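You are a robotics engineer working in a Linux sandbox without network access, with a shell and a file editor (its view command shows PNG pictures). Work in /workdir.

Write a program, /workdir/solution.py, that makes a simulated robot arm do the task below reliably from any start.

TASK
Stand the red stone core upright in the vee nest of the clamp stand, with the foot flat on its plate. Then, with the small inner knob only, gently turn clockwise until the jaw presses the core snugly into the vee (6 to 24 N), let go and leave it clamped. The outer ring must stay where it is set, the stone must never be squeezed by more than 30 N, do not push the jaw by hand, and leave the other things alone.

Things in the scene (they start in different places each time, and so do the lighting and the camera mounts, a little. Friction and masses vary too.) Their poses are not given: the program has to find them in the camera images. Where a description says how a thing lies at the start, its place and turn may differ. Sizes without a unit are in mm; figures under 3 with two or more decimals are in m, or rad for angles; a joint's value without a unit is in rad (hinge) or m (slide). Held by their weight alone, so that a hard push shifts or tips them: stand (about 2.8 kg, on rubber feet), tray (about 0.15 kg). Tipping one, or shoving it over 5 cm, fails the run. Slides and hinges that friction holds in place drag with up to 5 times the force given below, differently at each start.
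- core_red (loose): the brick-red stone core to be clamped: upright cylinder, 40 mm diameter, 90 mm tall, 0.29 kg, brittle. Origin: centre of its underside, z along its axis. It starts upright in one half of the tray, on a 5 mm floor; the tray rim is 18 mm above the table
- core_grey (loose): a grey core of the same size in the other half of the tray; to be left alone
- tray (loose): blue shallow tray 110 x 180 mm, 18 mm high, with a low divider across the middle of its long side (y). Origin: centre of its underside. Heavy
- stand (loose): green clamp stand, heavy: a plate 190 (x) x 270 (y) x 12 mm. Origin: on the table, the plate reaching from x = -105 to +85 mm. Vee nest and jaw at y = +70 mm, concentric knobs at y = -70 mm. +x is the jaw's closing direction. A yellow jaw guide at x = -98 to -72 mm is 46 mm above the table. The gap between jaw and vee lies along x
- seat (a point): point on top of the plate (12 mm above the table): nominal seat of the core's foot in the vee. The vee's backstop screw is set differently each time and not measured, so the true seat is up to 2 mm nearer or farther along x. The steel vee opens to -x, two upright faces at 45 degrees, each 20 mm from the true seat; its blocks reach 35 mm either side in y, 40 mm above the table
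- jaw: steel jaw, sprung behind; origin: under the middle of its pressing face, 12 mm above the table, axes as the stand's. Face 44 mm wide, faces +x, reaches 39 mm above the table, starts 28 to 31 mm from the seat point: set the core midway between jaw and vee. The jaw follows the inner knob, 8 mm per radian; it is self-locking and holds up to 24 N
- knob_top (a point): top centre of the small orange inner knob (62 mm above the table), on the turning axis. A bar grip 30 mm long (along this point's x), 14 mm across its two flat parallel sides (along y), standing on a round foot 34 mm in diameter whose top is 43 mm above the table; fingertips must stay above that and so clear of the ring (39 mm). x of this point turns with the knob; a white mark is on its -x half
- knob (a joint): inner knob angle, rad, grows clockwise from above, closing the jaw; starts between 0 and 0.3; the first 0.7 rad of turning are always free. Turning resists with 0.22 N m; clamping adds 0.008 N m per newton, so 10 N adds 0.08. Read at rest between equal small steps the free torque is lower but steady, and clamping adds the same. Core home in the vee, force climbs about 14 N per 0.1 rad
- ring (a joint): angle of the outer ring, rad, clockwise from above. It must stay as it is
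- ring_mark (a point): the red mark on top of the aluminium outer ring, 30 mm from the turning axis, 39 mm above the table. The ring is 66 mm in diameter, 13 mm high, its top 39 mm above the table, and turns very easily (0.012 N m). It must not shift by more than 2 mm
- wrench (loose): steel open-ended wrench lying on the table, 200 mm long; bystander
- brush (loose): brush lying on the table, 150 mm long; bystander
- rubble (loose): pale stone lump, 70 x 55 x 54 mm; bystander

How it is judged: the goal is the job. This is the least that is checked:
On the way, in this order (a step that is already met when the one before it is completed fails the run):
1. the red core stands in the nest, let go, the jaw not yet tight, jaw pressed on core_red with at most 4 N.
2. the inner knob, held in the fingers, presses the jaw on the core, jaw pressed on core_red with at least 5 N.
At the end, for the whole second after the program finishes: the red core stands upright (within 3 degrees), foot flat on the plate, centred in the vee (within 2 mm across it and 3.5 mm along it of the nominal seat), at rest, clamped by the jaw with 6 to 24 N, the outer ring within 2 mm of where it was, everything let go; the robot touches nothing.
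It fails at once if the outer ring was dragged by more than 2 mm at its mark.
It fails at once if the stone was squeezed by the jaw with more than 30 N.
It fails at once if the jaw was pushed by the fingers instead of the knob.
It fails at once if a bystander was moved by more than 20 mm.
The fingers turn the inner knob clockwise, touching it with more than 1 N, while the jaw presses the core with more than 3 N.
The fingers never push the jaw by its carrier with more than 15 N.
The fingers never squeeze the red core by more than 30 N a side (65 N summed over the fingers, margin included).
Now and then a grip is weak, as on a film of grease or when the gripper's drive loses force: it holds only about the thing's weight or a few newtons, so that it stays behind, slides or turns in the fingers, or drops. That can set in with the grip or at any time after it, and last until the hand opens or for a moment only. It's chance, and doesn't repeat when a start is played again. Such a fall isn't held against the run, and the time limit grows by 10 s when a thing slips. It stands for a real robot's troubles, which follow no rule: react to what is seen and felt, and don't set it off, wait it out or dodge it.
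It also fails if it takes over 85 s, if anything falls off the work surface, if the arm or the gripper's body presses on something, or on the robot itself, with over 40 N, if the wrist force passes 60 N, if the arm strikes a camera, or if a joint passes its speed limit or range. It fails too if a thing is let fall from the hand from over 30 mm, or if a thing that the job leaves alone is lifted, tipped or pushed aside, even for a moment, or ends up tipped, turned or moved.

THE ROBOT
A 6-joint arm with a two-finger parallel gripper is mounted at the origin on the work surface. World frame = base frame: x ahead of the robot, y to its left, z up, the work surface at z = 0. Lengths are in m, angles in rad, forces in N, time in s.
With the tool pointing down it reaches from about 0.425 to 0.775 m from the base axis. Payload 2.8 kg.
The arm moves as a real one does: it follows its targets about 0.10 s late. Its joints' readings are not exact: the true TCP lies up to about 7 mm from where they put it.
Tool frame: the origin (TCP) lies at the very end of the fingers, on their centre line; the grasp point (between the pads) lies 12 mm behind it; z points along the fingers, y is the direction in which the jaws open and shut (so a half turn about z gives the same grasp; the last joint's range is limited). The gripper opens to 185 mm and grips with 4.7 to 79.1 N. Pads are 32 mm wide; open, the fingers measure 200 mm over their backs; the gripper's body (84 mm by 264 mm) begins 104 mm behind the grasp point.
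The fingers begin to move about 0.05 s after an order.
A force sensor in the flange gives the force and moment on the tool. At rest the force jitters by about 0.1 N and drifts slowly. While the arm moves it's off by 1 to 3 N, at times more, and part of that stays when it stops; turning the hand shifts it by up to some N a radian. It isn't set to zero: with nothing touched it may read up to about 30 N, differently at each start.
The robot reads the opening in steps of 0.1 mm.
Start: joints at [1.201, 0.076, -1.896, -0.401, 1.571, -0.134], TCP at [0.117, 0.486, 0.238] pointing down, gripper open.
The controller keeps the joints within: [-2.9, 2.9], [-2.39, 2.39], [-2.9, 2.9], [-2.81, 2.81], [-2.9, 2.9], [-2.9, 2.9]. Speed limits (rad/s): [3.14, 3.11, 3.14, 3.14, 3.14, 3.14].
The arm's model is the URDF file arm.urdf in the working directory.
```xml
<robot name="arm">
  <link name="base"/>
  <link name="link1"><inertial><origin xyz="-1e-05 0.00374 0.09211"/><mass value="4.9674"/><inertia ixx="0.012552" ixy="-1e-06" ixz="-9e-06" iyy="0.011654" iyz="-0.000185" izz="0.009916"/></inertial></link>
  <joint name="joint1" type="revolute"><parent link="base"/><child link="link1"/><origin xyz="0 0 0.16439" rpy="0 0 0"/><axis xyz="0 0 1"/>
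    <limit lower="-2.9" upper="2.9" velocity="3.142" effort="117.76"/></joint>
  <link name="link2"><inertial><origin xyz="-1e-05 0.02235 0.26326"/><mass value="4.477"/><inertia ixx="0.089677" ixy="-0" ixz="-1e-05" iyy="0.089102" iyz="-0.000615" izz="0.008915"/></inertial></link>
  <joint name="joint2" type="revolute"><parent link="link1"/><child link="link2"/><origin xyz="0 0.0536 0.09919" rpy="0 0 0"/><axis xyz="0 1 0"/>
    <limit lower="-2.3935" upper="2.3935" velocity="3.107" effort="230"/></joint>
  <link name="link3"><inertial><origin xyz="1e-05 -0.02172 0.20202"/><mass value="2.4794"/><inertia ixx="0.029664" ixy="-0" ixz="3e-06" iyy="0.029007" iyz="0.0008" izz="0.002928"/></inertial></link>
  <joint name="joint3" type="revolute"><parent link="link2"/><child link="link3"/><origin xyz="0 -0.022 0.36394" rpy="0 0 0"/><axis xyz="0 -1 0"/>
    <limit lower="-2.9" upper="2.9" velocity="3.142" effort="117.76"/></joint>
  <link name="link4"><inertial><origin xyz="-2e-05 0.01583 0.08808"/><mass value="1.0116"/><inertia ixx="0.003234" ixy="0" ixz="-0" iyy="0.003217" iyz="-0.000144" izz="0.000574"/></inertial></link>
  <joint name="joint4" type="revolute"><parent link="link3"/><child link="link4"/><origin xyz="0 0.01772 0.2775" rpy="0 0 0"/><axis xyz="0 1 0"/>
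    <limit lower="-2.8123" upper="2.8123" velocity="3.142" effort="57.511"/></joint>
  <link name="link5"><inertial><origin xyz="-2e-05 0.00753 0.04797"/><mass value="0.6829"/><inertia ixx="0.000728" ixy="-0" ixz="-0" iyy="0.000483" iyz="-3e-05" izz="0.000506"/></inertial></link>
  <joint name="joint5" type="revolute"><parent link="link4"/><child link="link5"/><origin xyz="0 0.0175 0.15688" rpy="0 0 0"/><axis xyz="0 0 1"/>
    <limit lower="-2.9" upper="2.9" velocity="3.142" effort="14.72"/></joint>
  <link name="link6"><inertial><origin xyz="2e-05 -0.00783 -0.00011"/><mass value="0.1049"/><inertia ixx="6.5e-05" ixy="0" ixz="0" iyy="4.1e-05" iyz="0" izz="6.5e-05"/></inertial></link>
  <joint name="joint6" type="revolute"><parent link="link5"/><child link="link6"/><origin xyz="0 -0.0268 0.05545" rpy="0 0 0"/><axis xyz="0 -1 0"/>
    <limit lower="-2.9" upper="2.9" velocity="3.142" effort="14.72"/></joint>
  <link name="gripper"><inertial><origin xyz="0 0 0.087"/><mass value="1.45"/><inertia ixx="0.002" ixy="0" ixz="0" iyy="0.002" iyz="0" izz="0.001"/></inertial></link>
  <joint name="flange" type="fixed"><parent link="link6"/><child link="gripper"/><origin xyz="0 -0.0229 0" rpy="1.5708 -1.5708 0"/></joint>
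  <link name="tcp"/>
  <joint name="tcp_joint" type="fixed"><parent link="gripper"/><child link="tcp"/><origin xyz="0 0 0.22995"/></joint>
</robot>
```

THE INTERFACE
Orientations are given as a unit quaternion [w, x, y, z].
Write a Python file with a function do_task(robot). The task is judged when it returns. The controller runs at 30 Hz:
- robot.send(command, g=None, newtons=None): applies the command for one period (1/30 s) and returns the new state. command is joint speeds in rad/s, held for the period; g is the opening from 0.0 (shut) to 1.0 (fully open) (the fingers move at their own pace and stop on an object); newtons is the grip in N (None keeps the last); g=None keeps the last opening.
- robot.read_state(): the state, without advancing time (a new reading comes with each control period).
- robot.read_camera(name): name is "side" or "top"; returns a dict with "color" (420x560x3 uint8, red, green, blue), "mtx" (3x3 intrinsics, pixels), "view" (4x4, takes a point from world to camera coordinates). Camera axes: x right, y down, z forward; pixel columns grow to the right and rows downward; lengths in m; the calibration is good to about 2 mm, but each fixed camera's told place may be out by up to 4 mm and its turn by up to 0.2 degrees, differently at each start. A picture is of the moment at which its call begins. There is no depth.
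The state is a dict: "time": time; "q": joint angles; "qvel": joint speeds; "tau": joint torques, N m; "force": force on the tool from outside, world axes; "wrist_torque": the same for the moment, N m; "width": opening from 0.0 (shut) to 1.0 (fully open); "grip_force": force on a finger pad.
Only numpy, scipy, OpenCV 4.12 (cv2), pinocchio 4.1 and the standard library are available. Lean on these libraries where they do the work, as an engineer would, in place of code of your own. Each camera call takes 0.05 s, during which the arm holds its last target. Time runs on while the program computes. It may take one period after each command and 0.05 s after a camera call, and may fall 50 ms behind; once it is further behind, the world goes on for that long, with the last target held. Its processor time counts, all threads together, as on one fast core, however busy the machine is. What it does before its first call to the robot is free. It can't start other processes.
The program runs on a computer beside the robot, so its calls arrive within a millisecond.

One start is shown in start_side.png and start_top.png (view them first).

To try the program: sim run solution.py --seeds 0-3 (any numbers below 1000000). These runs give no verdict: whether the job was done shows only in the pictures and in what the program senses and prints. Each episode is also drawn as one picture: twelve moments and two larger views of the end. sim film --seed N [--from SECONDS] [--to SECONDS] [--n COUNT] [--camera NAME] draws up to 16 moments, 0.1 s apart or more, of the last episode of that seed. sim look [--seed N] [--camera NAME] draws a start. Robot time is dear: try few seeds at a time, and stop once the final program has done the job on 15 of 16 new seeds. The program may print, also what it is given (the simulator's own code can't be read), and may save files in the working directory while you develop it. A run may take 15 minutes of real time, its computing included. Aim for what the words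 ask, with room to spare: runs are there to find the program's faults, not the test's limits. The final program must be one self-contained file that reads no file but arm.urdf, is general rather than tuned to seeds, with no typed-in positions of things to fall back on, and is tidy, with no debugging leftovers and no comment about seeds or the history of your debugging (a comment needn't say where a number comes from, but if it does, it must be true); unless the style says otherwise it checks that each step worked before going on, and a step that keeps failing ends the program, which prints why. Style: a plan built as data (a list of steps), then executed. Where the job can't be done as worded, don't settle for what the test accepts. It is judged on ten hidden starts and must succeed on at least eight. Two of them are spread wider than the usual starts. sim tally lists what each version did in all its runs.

View /workdir/start_side.png

View /workdir/start_top.png

```bash
cd /workdir; ls -la; cat arm.urdf | head -50; sim --help; sim run --help; sim look --help; nproc; python3 -c "import matplotlib; print(1)"
```

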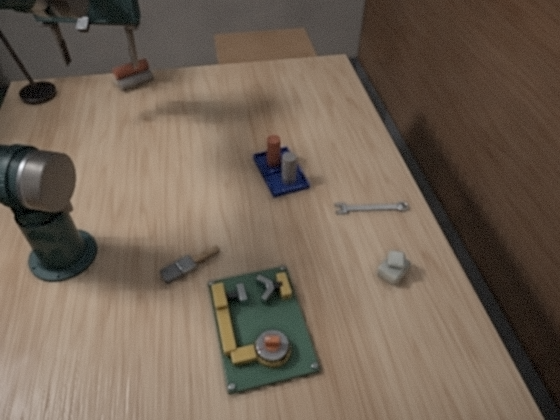

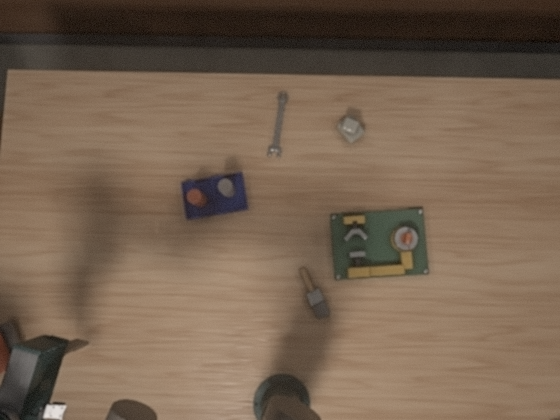

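```text
total 624
drwxr-xr-x  3 agent agent   4096 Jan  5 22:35 .
drwxr-xr-x 23 root  root    4096 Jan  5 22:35 ..
-rw-r--r--  1 agent agent   3038 Jan  1  1970 arm.urdf
drwxr-xr-x  2 agent agent   4096 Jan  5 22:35 pics
-rw-r--r--  1 agent agent 331044 Jan  1  1970 start_side.png
-rw-r--r--  1 agent agent 287948 Jan  1  1970 start_top.png
<robot name="arm">
  <link name="base"/>
  <link name="link1"><inertial><origin xyz="-1e-05 0.00374 0.09211"/><mass value="4.9674"/><inertia ixx="0.012552" ixy="-1e-06" ixz="-9e-06" iyy="0.011654" iyz="-0.000185" izz="0.009916"/></inertial></link>
  <joint name="joint1" type="revolute"><parent link="base"/><child link="link1"/><origin xyz="0 0 0.16439" rpy="0 0 0"/><axis xyz="0 0 1"/>
    <limit lower="-2.9" upper="2.9" velocity="3.142" effort="117.76"/></joint>
  <link name="link2"><inertial><origin xyz="-1e-05 0.02235 0.26326"/><mass value="4.477"/><inertia ixx="0.089677" ixy="-0" ixz="-1e-05" iyy="0.089102" iyz="-0.000615" izz="0.008915"/></inertial></link>
  <joint name="joint2" type="revolute"><parent link="link1"/><child link="link2"/><origin xyz="0 0.0536 0.09919" rpy="0 0 0"/><axis xyz="0 1 0"/>
    <limit lower="-2.3935" upper="2.3935" velocity="3.107" effort="230"/></joint>
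  <link name="link3"><inertial><origin xyz="1e-05 -0.02172 0.20202"/><mass value="2.4794"/><inertia ixx="0.029664" ixy="-0" ixz="3e-06" iyy="0.029007" iyz="0.0008" izz="0.002928"/></inertial></link>
  <joint name="joint3" type="revolute"><parent link="link2"/><child link="link3"/><origin xyz="0 -0.022 0.36394" rpy="0 0 0"/><axis xyz="0 -1 0"/>
    <limit lower="-2.9" upper="2.9" velocity="3.142" effort="117.76"/></joint>
  <link name="link4"><inertial><origin xyz="-2e-05 0.01583 0.08808"/><mass value="1.0116"/><inertia ixx="0.003234" ixy="0" ixz="-0" iyy="0.003217" iyz="-0.000144" izz="0.000574"/></inertial></link>
  <joint name="joint4" type="revolute"><parent link="link3"/><child link="link4"/><origin xyz="0 0.01772 0.2775" rpy="0 0 0"/><axis xyz="0 1 0"/>
    <limit lower="-2.8123" upper="2.8123" velocity="3.142" effort="57.511"/></joint>
  <link name="link5"><inertial><origin xyz="-2e-05 0.00753 0.04797"/><mass value="0.6829"/><inertia ixx="0.000728" ixy="-0" ixz="-0" iyy="0.000483" iyz="-3e-05" izz="0.000506"/></inertial></link>
  <joint name="joint5" type="revolute"><parent link="link4"/><child link="link5"/><origin xyz="0 0.0175 0.15688" rpy="0 0 0"/><axis xyz="0 0 1"/>
    <limit lower="-2.9" upper="2.9" velocity="3.142" effort="14.72"/></joint>
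  <link name="link6"><inertial><origin xyz="2e-05 -0.00783 -0.00011"/><mass value="0.1049"/><inertia ixx="6.5e-05" ixy="0" ixz="0" iyy="4.1e-05" iyz="0" izz="6.5e-05"/></inertial></link>
  <joint name="joint6" type="revolute"><parent link="link5"/><child link="link6"/><origin xyz="0 -0.0268 0.05545" rpy="0 0 0"/><axis xyz="0 -1 0"/>
    <limit lower="-2.9" upper="2.9" velocity="3.142" effort="14.72"/></joint>
  <link name="gripper"><inertial><origin xyz="0 0 0.087"/><mass value="1.45"/><inertia ixx="0.002" ixy="0" ixz="0" iyy="0.002" iyz="0" izz="0.001"/></inertial></link>
  <joint name="flange" type="fixed"><parent link="link6"/><child link="gripper"/><origin xyz="0 -0.0229 0" rpy="1.5708 -1.5708 0"/></joint>
  <link name="tcp"/>
  <joint name="tcp_joint" type="fixed"><parent link="gripper"/><child link="tcp"/><origin xyz="0 0 0.22995"/></joint>
</robot>usage: sim [-h] {run,look,film,tally} ...

positional arguments:
  {run,look,film,tally}

options:
  -h, --help            show this help message and exit
usage: sim run [-h] [--seeds SEEDS] [--film] program

positional arguments:
  program

options:
  -h, --help     show this help message and exit
  --seeds SEEDS
  --film
usage: sim look [-h] [--seed SEED] [--camera CAMERA]

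options:
  -h, --help       show this help message and exit
  --seed SEED
  --camera CAMERA
4
Traceback (most recent call last):
  File "<string>", line 1, in <module>
    import matplotlib; print(1)
    ^^^^^^^^^^^^^^^^^
ModuleNotFoundError: No module named 'matplotlib'
```

```bash
cd /workdir; python3 -c "
import cv2,numpy as np
a=cv2.imread('start_top.png');b=cv2.imread('start_side.png')
A=cv2.resize(a[185:305,320:440],None,fx=7,fy=7,interpolation=cv2.INTER_CUBIC);B=cv2.resize(b[260:400,195:335],None,fx=6,fy=6,interpolation=cv2.INTER_CUBIC)
cv2.imwrite('z.png',np.hstack([A,B]))"; sim look --seed 1; sim look --seed 2 --camera top; ls pics; sim film --help; sim tally
```

View /workdir/z.png

```text
picture: /workdir/pics/look_1.png
picture: /workdir/pics/look_2.png
look_1.png
look_2.png
usage: sim film [-h] [--seed SEED] [--from START] [--to STOP] [--n N]
                [--camera CAMERA]

options:
  -h, --help       show this help message and exit
  --seed SEED
  --from START
  --to STOP
  --n N
  --camera CAMERA
no runs yet
```

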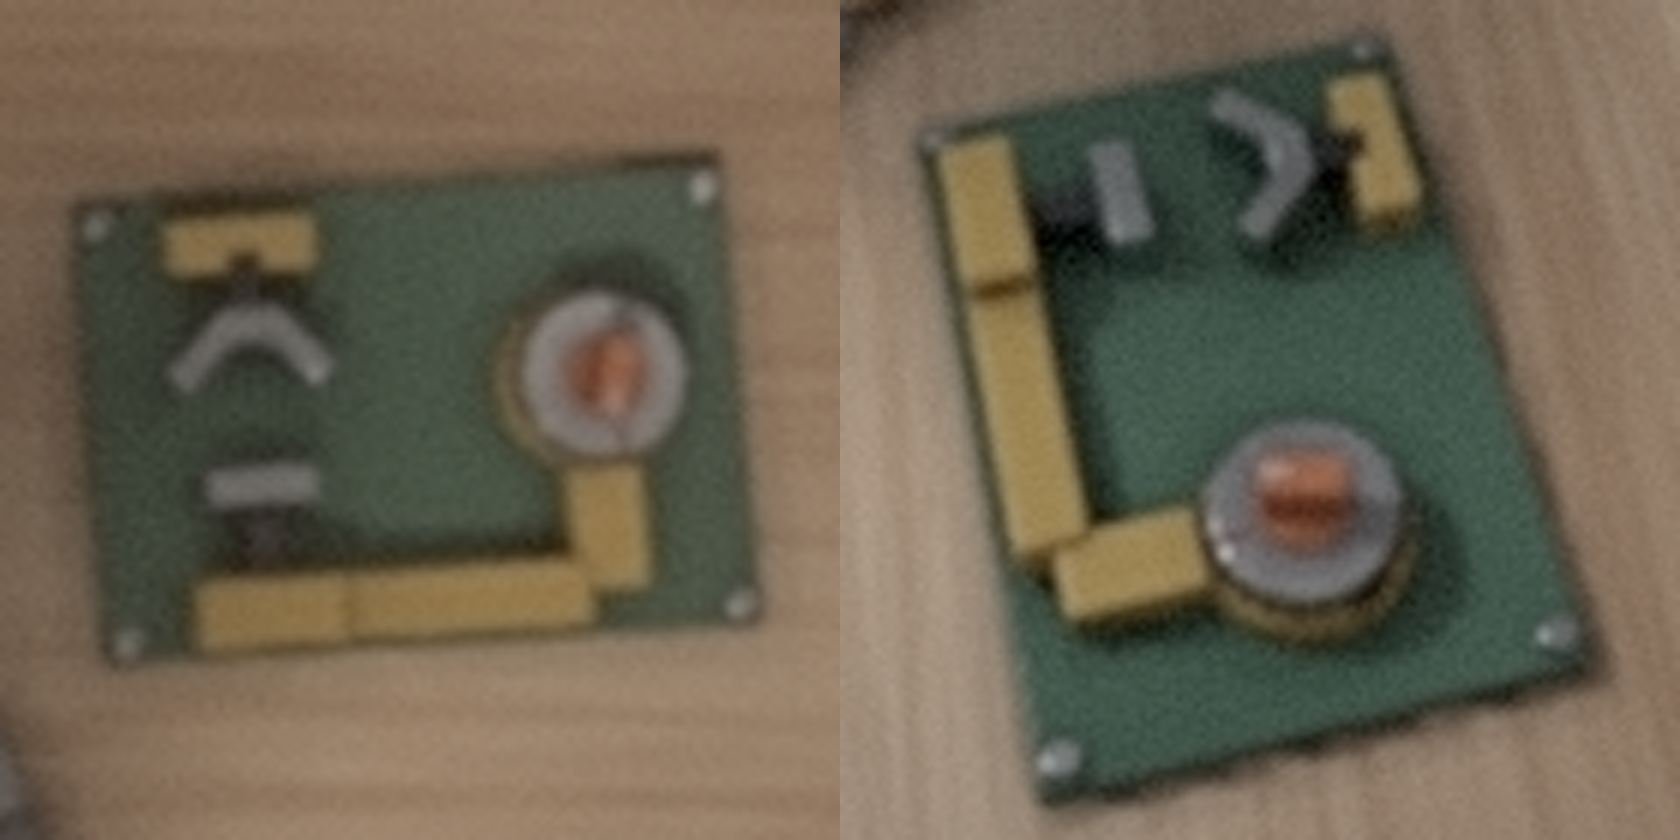

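```bash
cd /workdir; mkdir -p data; cat > cap.py <<'E'
import numpy as np, pickle, os, time
def do_task(robot):
    d={n:[robot.read_camera(n) for _ in range(6)] for n in ('top','side')}
    s=robot.read_state(); d['s']=s
    k=int(abs(d['top'][0]['view'][0][3])*1e6)
    pickle.dump(d,open(f'data/c{k}.pkl','wb'))
    print(k)
E
sim run cap.py --seeds 0-9; ls data pics
```

View /workdir/pics/look_1.png

```text
seed 0: ran (1.9 s)
  peaks (forces smoothed over 0.04 s; joint_speed as a share of its limit): {'wrist_N': 0.14, 'joint_speed': 0.0}
  printed:
    9777
seed 1: ran (1.9 s)
  peaks (forces smoothed over 0.04 s; joint_speed as a share of its limit): {'wrist_N': 0.14, 'joint_speed': 0.0}
  printed:
    10400
seed 2: ran (1.9 s)
  peaks (forces smoothed over 0.04 s; joint_speed as a share of its limit): {'wrist_N': 0.14, 'joint_speed': 0.0}
  printed:
    21110
seed 3: ran (1.9 s)
  peaks (forces smoothed over 0.04 s; joint_speed as a share of its limit): {'wrist_N': 0.14, 'joint_speed': 0.0}
  printed:
    2647
seed 4: ran (1.9 s)
  peaks (forces smoothed over 0.04 s; joint_speed as a share of its limit): {'wrist_N': 0.14, 'joint_speed': 0.0}
  printed:
    617
seed 5: ran (1.9 s)
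  peaks (forces smoothed over 0.04 s; joint_speed as a share of its limit): {'wrist_N': 0.14, 'joint_speed': 0.0}
  printed:
    2140
seed 6: ran (1.9 s)
  peaks (forces smoothed over 0.04 s; joint_speed as a share of its limit): {'wrist_N': 0.14, 'joint_speed': 0.0}
  printed:
    21303
seed 7: ran (1.9 s)
  peaks (forces smoothed over 0.04 s; joint_speed as a share of its limit): {'wrist_N': 0.14, 'joint_speed': 0.0}
  printed:
    3695
seed 8: ran (1.9 s)
  peaks (forces smoothed over 0.04 s; joint_speed as a share of its limit): {'wrist_N': 0.14, 'joint_speed': 0.0}
  printed:
    32603
seed 9: ran (1.9 s)
  peaks (forces smoothed over 0.04 s; joint_speed as a share of its limit): {'wrist_N': 0.14, 'joint_speed': 0.0}
  printed:
    7933
10 run
data:
c10400.pkl
c21110.pkl
c21303.pkl
c2140.pkl
c2647.pkl
c32603.pkl
c3695.pkl
c617.pkl
c7933.pkl
c9777.pkl

pics:
look_1.png
look_2.png
```

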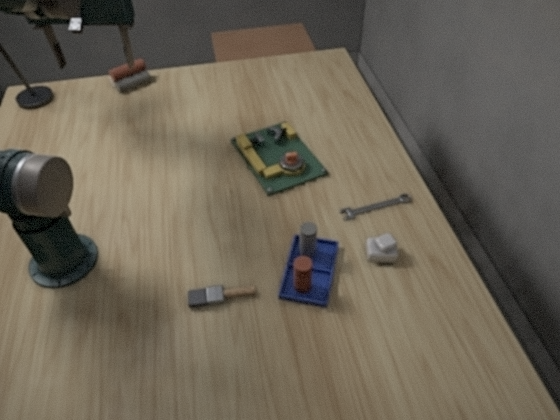

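```bash
cd /workdir; i=0; for k in 9777 10400 21110 2647 617 2140 21303 3695 32603 7933; do mv data/c$k.pkl data/s$i.pkl; i=$((i+1)); done
cat > v.py <<'E'
import pickle,numpy as np,cv2
np.set_printoptions(precision=4,suppress=True)
T=[];S=[]
for i in range(10):
    d=pickle.load(open(f'data/s{i}.pkl','rb'))
    for n,L in (('top',T),('side',S)):
        ims=np.array([c['color'] for c in d[n]],float)
        c=d[n][0]
        if i<2: print(c.keys(),c['mtx'],c['view'],ims.std(0).mean(), np.abs(ims[0]-ims[1]).mean())
        print(n,np.linalg.inv(c['view'])[:3,3], c['mtx'][0][0])
        L.append(ims.mean(0)[...,::-1].astype(np.uint8))
    if i<2: print(d['s'])
for n,L in (('top',T),('side',S)):
    cv2.imwrite(n+'.png',np.vstack([np.hstack(L[j*3:j*3+3]) for j in range(3)]))
E
python3 v.py
```

View /workdir/top.png

View /workdir/side.png

```text
dict_keys(['color', 'mtx', 'view']) [[425.5268   0.     280.8574]
 [  0.     425.5268 205.1599]
 [  0.       0.       1.    ]] [[-0.0059 -1.      0.0022 -0.0098]
 [-0.9957  0.0057 -0.0921  0.5452]
 [ 0.0921 -0.0027 -0.9957  1.1572]
 [ 0.      0.      0.      1.    ]] 1.7548743958111919 2.257118764172336
top [ 0.4362 -0.0097  1.2025] 425.5267701975835
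dict_keys(['color', 'mtx', 'view']) [[466.557    0.     282.2151]
 [  0.     466.557  206.0768]
 [  0.       0.       1.    ]] [[ 0.985  -0.1724  0.0069 -0.5383]
 [-0.1197 -0.7115 -0.6924  0.1032]
 [ 0.1242  0.6812 -0.7215  1.126 ]
 [ 0.      0.      0.      1.    ]] 2.6039238057355587 3.3669628684807256
side [ 0.4027 -0.7864  0.8875] 466.55698114448376
{'time': 0.6, 'q': array([ 1.201 ,  0.0767, -1.8955, -0.4005,  1.5708, -0.134 ]), 'qvel': array([ 0.0003,  0.0001, -0.0006, -0.0004,  0.0008, -0.0001]), 'tau': array([  0.0287, -31.2331,  24.4841,  -5.4031,   0.0118,   0.0019]), 'force': array([  8.6056,  16.1109, -28.2489]), 'wrist_torque': array([ 0.4341, -0.5355, -0.1793]), 'grip_force': 0.0, 'width': 0.9999241521291582}
dict_keys(['color', 'mtx', 'view']) [[425.5268   0.     280.8574]
 [  0.     425.5268 205.1599]
 [  0.       0.       1.    ]] [[-0.0202 -0.9998 -0.0015  0.0104]
 [-0.9946  0.0202 -0.1015  0.5433]
 [ 0.1015 -0.0006 -0.9948  1.1761]
 [ 0.      0.      0.      1.    ]] 1.7885884498318583 2.2926969954648526
top [0.4212 0.0001 1.2252] 425.5267701975835
dict_keys(['color', 'mtx', 'view']) [[466.557    0.     282.2151]
 [  0.     466.557  206.0768]
 [  0.       0.       1.    ]] [[ 0.9803 -0.1965 -0.0189 -0.5289]
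 [-0.156  -0.7122 -0.6845  0.1302]
 [ 0.121   0.6739 -0.7288  1.1287]
 [ 0.      0.      0.      1.    ]] 2.4403650171635434 3.14546768707483
side [ 0.4022 -0.7719  0.9017] 466.55698114448376
{'time': 0.6, 'q': array([ 1.201 ,  0.0768, -1.8955, -0.4005,  1.5708, -0.134 ]), 'qvel': array([-0.0004,  0.0007,  0.0013,  0.0001,  0.0009,  0.0005]), 'tau': array([  0.0108, -31.3169,  24.5277,  -5.4192,  -0.0068,  -0.0618]), 'force': array([  2.2819, -16.0025,  -6.8539]), 'wrist_torque': array([-0.1828,  0.0518, -0.1616]), 'grip_force': 0.0, 'width': 0.9999241521291582}
top [0.4309 0.018  1.2283] 425.5267701975835
side [ 0.398  -0.7692  0.9231] 466.55698114448376
top [0.4441 0.0011 1.2296] 425.5267701975835
side [ 0.3823 -0.7645  0.8873] 466.55698114448376
top [ 0.4219 -0.0127  1.2294] 425.5267701975835
side [ 0.418  -0.7983  0.9162] 466.55698114448376
top [0.4301 0.0126 1.2165] 425.5267701975835
side [ 0.3864 -0.775   0.9061] 466.55698114448376
top [ 0.4582 -0.0139  1.2175] 425.5267701975835
side [ 0.4037 -0.7877  0.8992] 466.55698114448376
top [ 0.4185 -0.0083  1.2087] 425.5267701975835
side [ 0.3848 -0.7918  0.9068] 466.55698114448376
top [0.4522 0.0102 1.2194] 425.5267701975835
side [ 0.4179 -0.7836  0.9247] 466.55698114448376
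top [ 0.4293 -0.0011  1.2289] 425.5267701975835
side [ 0.4162 -0.7705  0.9109] 466.55698114448376
```

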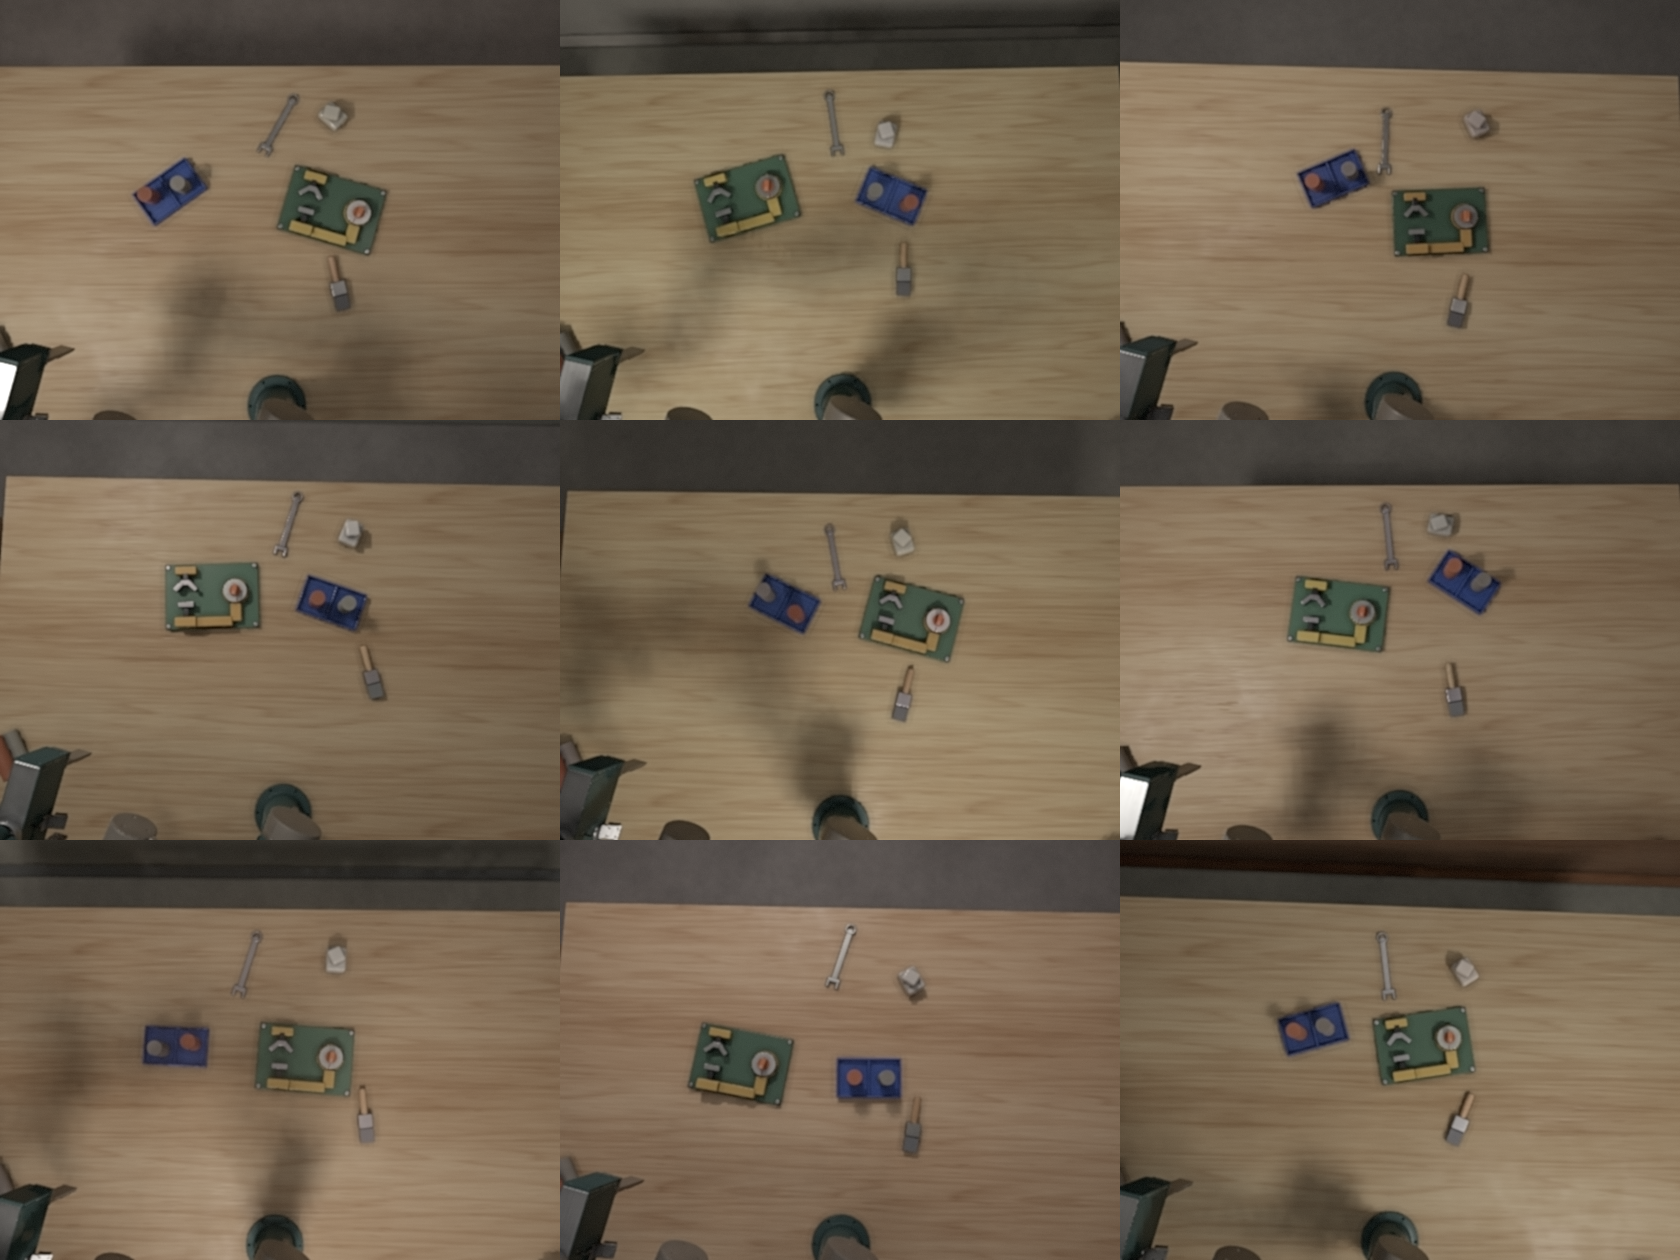

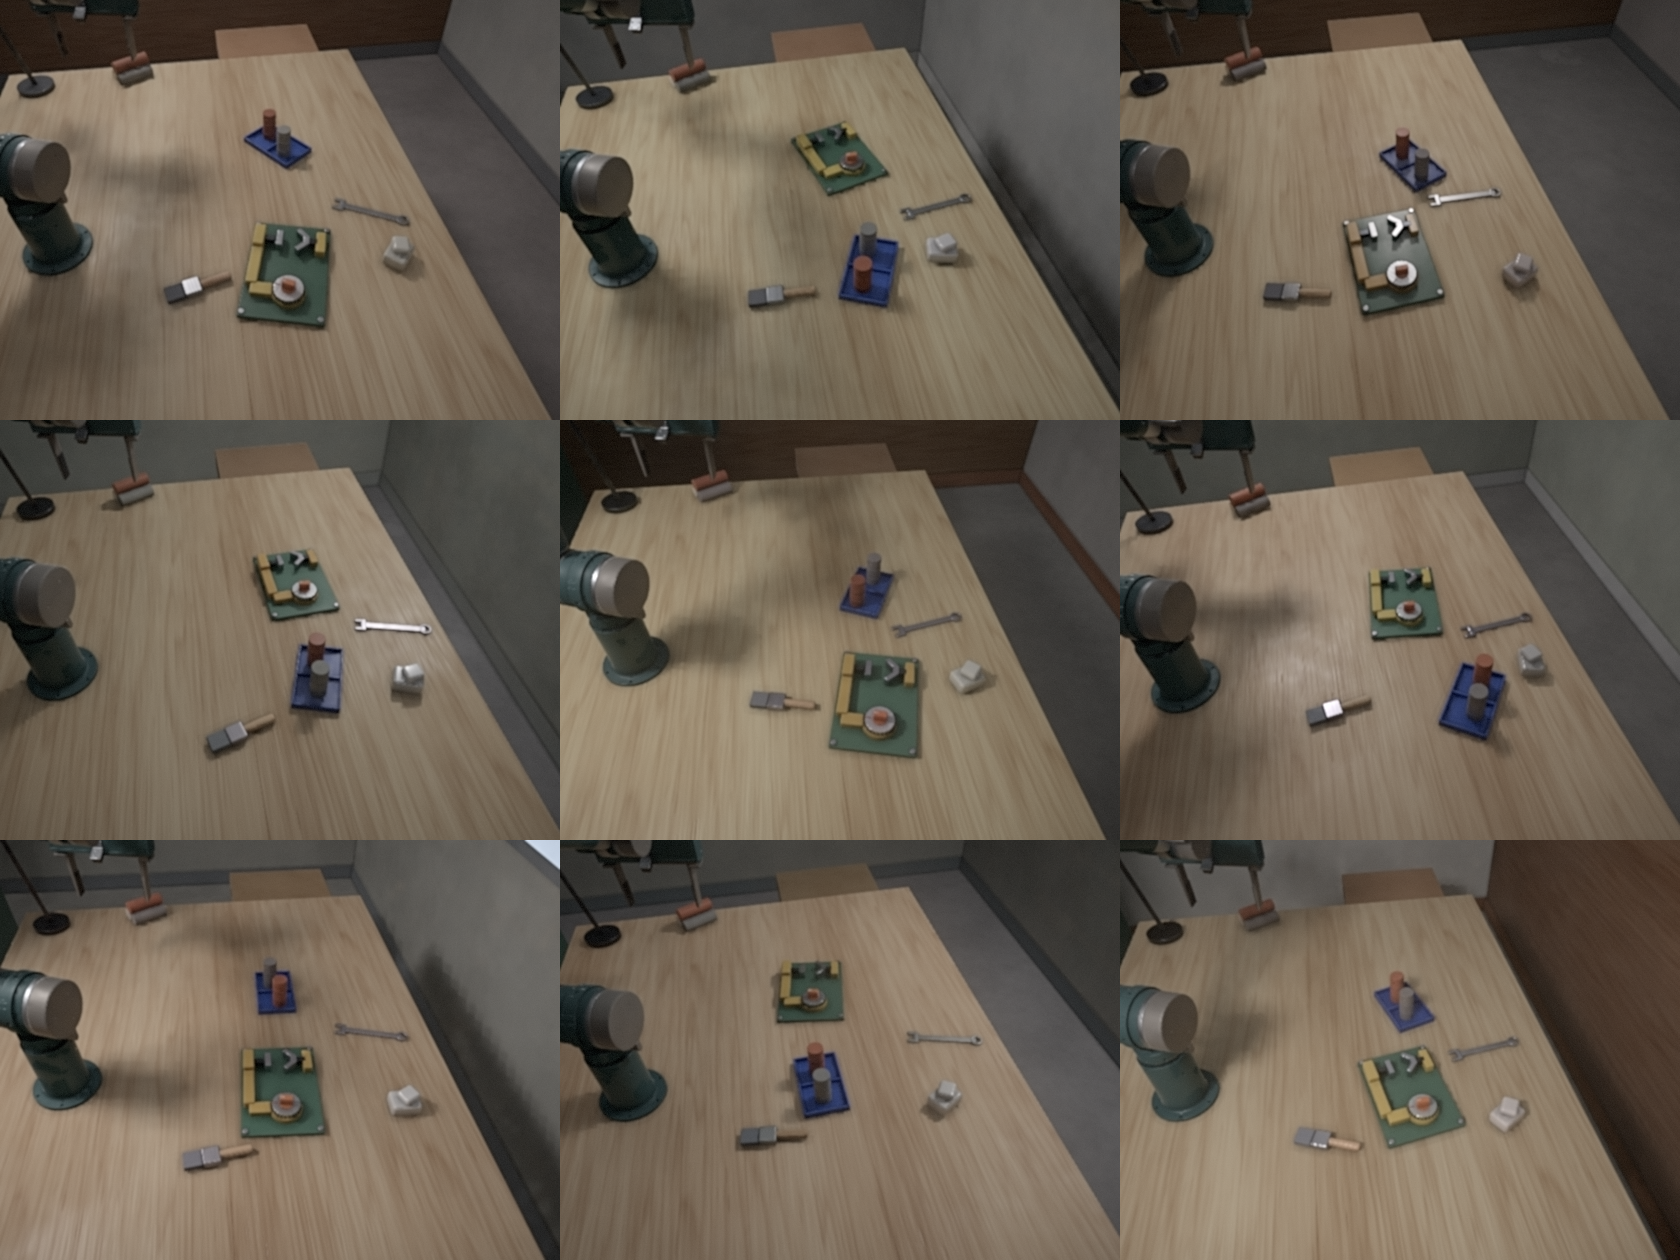

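```bash
cd /workdir; cat > p0.py <<'E'
import pickle,numpy as np,cv2
np.set_printoptions(precision=4,suppress=True)
def load(i,n):
    d=pickle.load(open(f'data/s{i}.pkl','rb'))[n]
    return np.mean([c['color'] for c in d],0).astype(np.float32),np.array(d[0]['mtx'])@np.array(d[0]['view'])[:3]
rows=[]
for i in (0,2,3,7,8):
    r=[]
    for n in ('top','side'):
        im,P=load(i,n)
        L=np.log(im+4); med=np.median(L[100:330,130:430].reshape(-1,3),0)
        rg=L[...,0]-L[...,1]; gb=L[...,1]-L[...,2]
        print(i,n,np.exp(med),med[0]-med[1],med[1]-med[2])
        for c in (rg,gb):
            r.append(cv2.applyColorMap(np.clip(128+c[100:330,120:400]*140,0,255).astype(np.uint8),cv2.COLORMAP_TURBO))
    rows.append(np.hstack(r))
cv2.imwrite('z.png',cv2.resize(np.vstack(rows),None,fx=1.5,fy=1.5))
E
python3 p0.py
```

View /workdir/z.png

```text
0 top [136.1667 116.5     92.8333] 0.1559887 0.22708559
0 side [140.5 124.  105. ] 0.12492609 0.16632128
2 top [137.1667 117.6667  93.3333] 0.1533413 0.23167849
2 side [140.3334 124.8334 105.    ] 0.11704111 0.17301941
3 top [134.5    115.1667  91.3333] 0.15518379 0.23186445
3 side [135.8333 121.6667 103.    ] 0.110143185 0.16655636
7 top [138.8333 115.3334  94.    ] 0.1854477 0.20453167
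7 side [140.1666 122.1666 103.3333] 0.13744593 0.16742611
8 top [135.     116.3333  91.8333] 0.14881516 0.23648453
8 side [145.     128.     106.6667] 0.12470341 0.18232155
```

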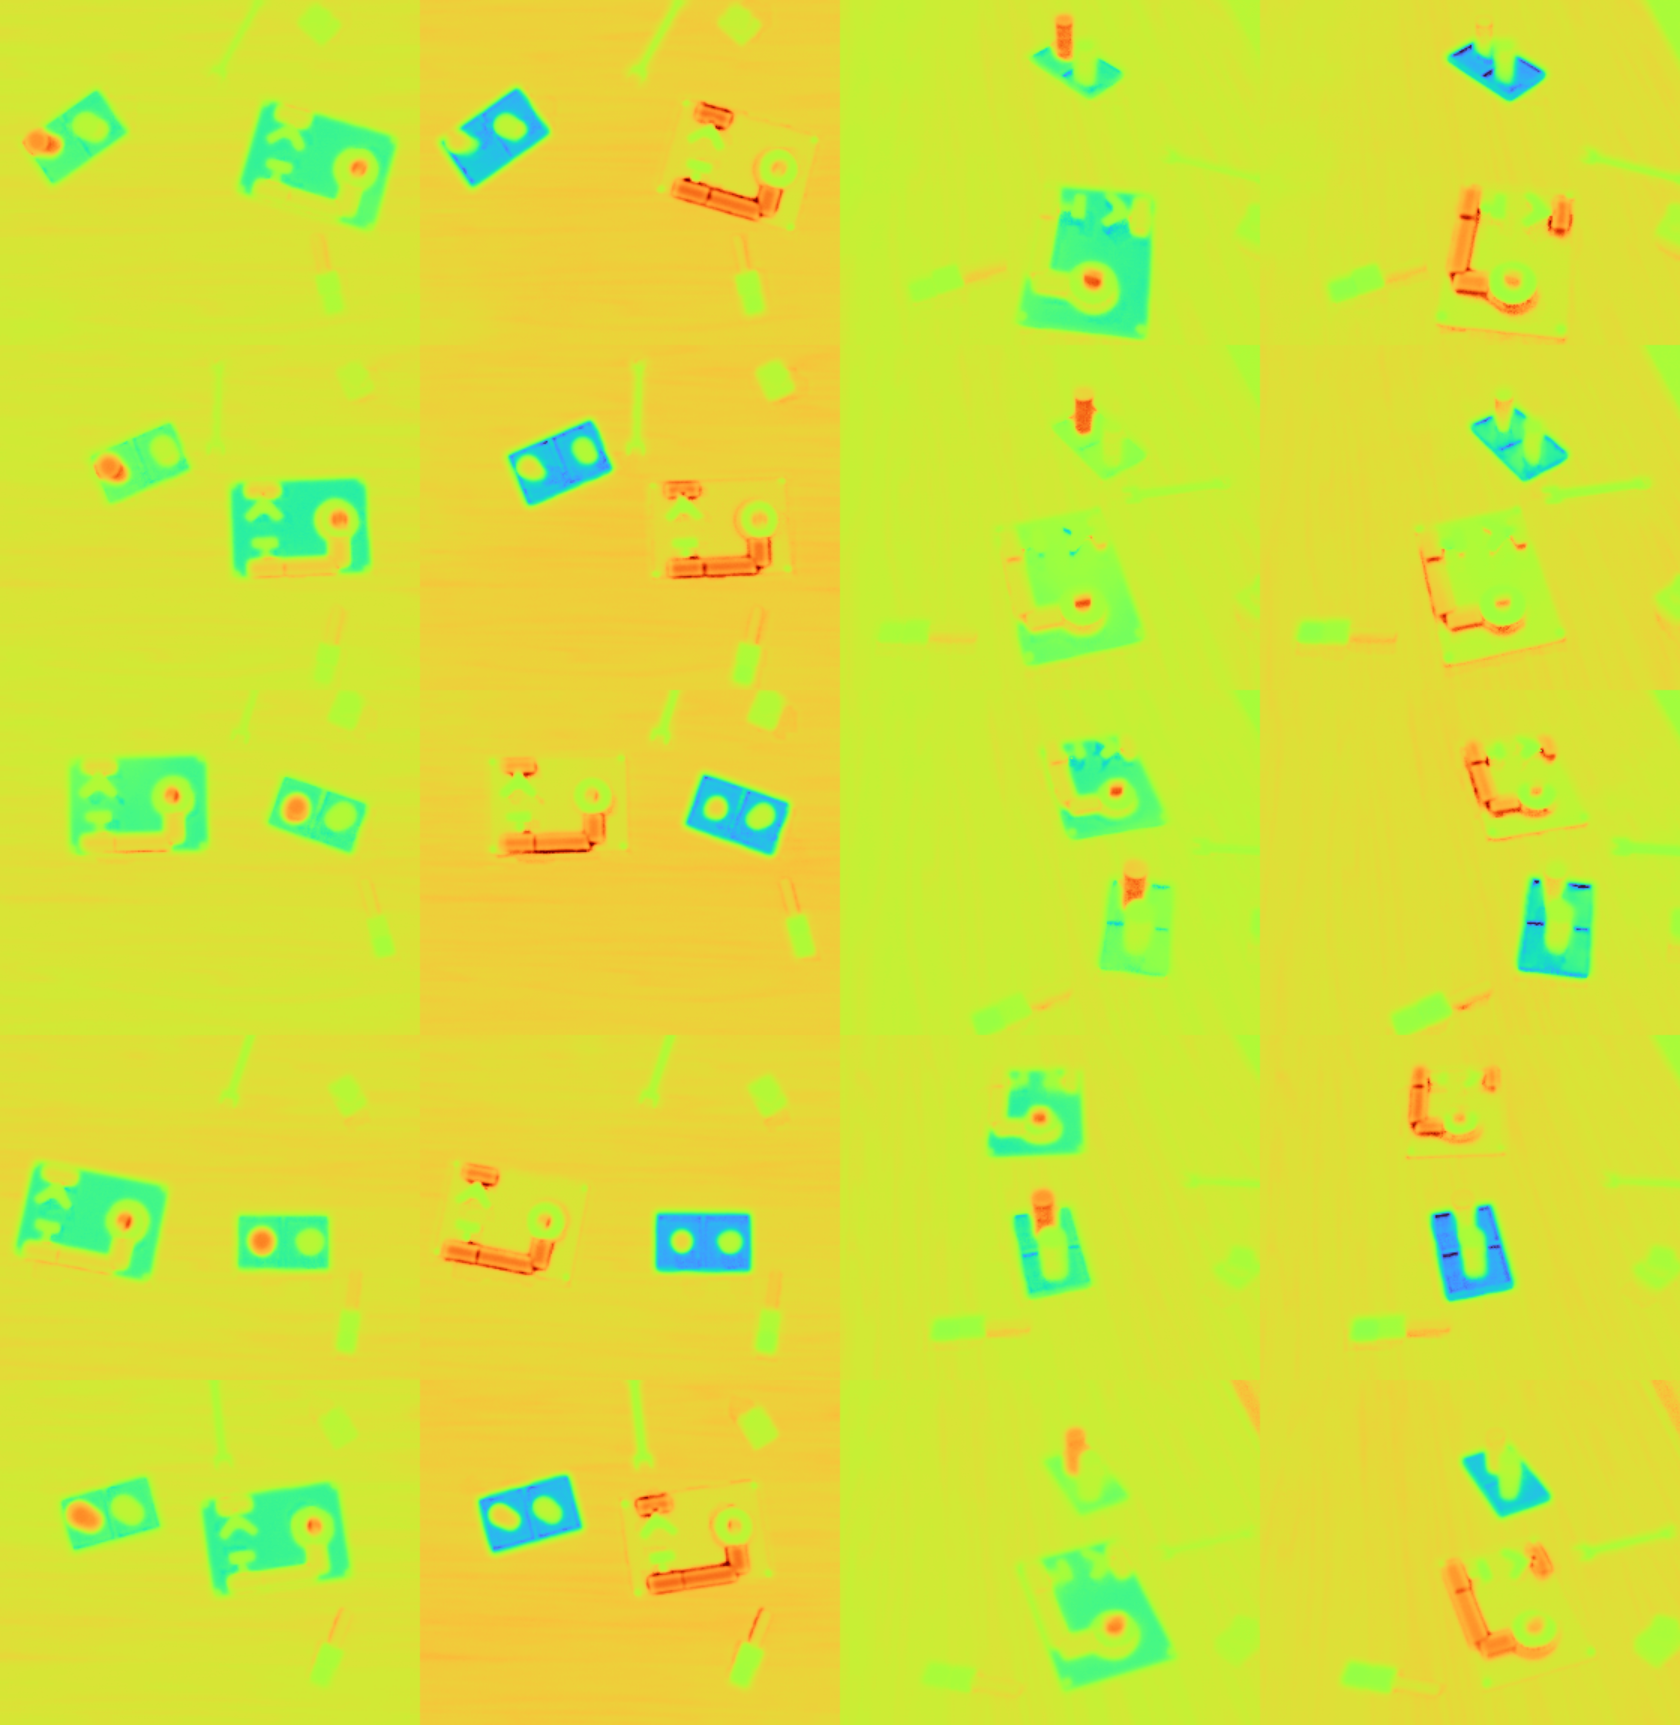

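```bash
cd /workdir; cat > p1.py <<'E'
import pickle,numpy as np,cv2
np.set_printoptions(precision=4,suppress=True,linewidth=150)
def load(i,n):
    d=pickle.load(open(f'data/s{i}.pkl','rb'))[n]
    return np.mean([c['color'] for c in d],0).astype(np.float32),np.array(d[0]['mtx'])@np.array(d[0]['view'])[:3]
def H(P,z): return np.c_[P[:,0],P[:,1],P[:,2]*z+P[:,3]]
def back(P,uv,z):
    return cv2.perspectiveTransform(np.array(uv,float).reshape(-1,1,2),np.linalg.inv(H(P,z)))[:,0]
def rot(a): return np.array([[np.cos(a),-np.sin(a)],[np.sin(a),np.cos(a)]])
def rect(im,P,o,yaw,z,half,res):
    n=int(2*half/res)+1
    A=np.eye(3);A[:2,:2]=rot(yaw)*res;A[:2,2]=o-rot(yaw)@[half,half]
    return cv2.warpPerspective(im,H(P,z)@A,(n,n),flags=cv2.INTER_CUBIC|cv2.WARP_INVERSE_MAP)
acc=[];K=[]
for i in range(10):
    im,P=load(i,'top');L=np.log(im+4);rg=L[...,0]-L[...,1];gb=L[...,1]-L[...,2]
    m=((rg<0)&(gb>0)).astype(np.uint8)
    n,lab,st,c=cv2.connectedComponentsWithStats(m)
    k=max((k for k in range(1,n) if back(P,c[k],0)[0,0]>.3),key=lambda k:st[k,4])
    pts=back(P,np.argwhere(lab==k)[:,::-1],.012)
    c,(w,h),a=cv2.minAreaRect((pts*1000).astype(np.float32));a=np.radians(a)
    if w>h:a-=np.pi/2
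    o=np.array(c)/1000+rot(a)@[.01,0]
    B=np.array([[-.095,-.125],[-.095,.125],[.075,.125],[.075,-.125]]);a0=a;o0=o
    for it in range(2):
      F=[]
      for b in B:
        p=o+rot(a)@b
        r=rect(im[...,2],P,p,a,.015,.02,.0005)
        r=cv2.GaussianBlur(r,(0,0),4)-cv2.GaussianBlur(r,(0,0),7)
        _,v,_,l=cv2.minMaxLoc(r[28:53,28:53]);F.append(p+rot(a)@(np.array(l)-12)*.0005)
      F=np.array(F);Fc=F-F.mean(0);Bc=B-B.mean(0)
      a=np.angle(np.sum((Fc@[1,1j])*np.conj(Bc@[1,1j])));o=F.mean(0)-rot(a)@B.mean(0)
    print(i,o,round(a,3),round(a-a0,4),(o-o0)*1000,round(w),round(h),(((F-o)@rot(a))*1000).round(1).ravel())
    acc.append([rect(im,P,o,a,z,.15,.0004) for z in (.012,.040)])
    ims,Ps=load(i,'side')
    K.append(np.vstack([rect(I,PP,o+rot(a)@[0,-.07],a,.062,.04,.00025) for I,PP in ((im,P),(ims,Ps))]))
A=np.mean(acc,0)*1.5
for a in A:
    a[::25,::5]=200;a[::5,::25]=200;a[375,::2]=255;a[::2,375]=255
cv2.imwrite('z.png',np.hstack(A)[...,::-1].clip(0,255).astype(np.uint8))
cv2.imwrite('z2.png',(np.vstack([np.hstack(K[:5]),np.hstack(K[5:])])*1.3)[...,::-1].clip(0,255).astype(np.uint8))
E
python3 p1.py
```

View /workdir/z.png

View /workdir/z2.png

```text
0 [ 0.543  -0.1566] -0.29 0.0057 [-1.8352  1.2723] 267 186 [ -95.1 -124.7  -94.9  125.3   74.6  125.2   75.4 -125.8]
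1 [0.5808 0.2725] 0.27 0.0002 [-1.8999  0.7743] 189 269 [ -94.1 -124.9  -94.7  124.6   74.8  125.1   73.9 -124.9]
2 [ 0.515  -0.1218] 0.053 -0.0025 [0.0007 2.228 ] 185 266 [ -94.4 -125.9  -94.6  126.1   74.4  124.7   74.6 -124.8]
3 [0.6173 0.2183] 0.05 0.0004 [0.8875 2.301 ] 187 267 [ -94.4 -124.4  -94.8  124.6   74.7  124.6   74.6 -124.9]
4 [ 0.5816 -0.198 ] -0.256 -0.0007 [-1.7319 -0.2002] 266 188 [ -95.7 -124.5  -95.6  124.    75.9  124.5   75.3 -124. ]
5 [0.5801 0.1693] -0.129 0.0043 [-0.802   3.4288] 269 188 [ -94.4 -124.5  -93.4  123.5   74.1  124.    73.6 -123. ]
6 [ 0.52  -0.083] -0.07 -0.0028 [-1.5153 -0.177 ] 264 185 [ -95.1 -124.5  -94.4  125.    74.1  124.5   75.4 -125. ]
7 [0.4947 0.2923] -0.163 0.004 [1.7127 0.3868] 264 185 [ -94.5 -124.6  -93.8  123.9   74.2  124.6   74.  -123.9]
8 [ 0.5529 -0.0835] 0.169 0.0007 [-1.9072 -1.4588] 189 268 [ -95.6 -125.1  -94.9  124.9   75.1  124.3   75.4 -124.2]
9 [0.6078 0.2309] 0.164 -0.0025 [-0.7806  2.3775] 186 267 [ -93.9 -124.4  -94.6  124.1   74.9  123.9   73.6 -123.6]
```

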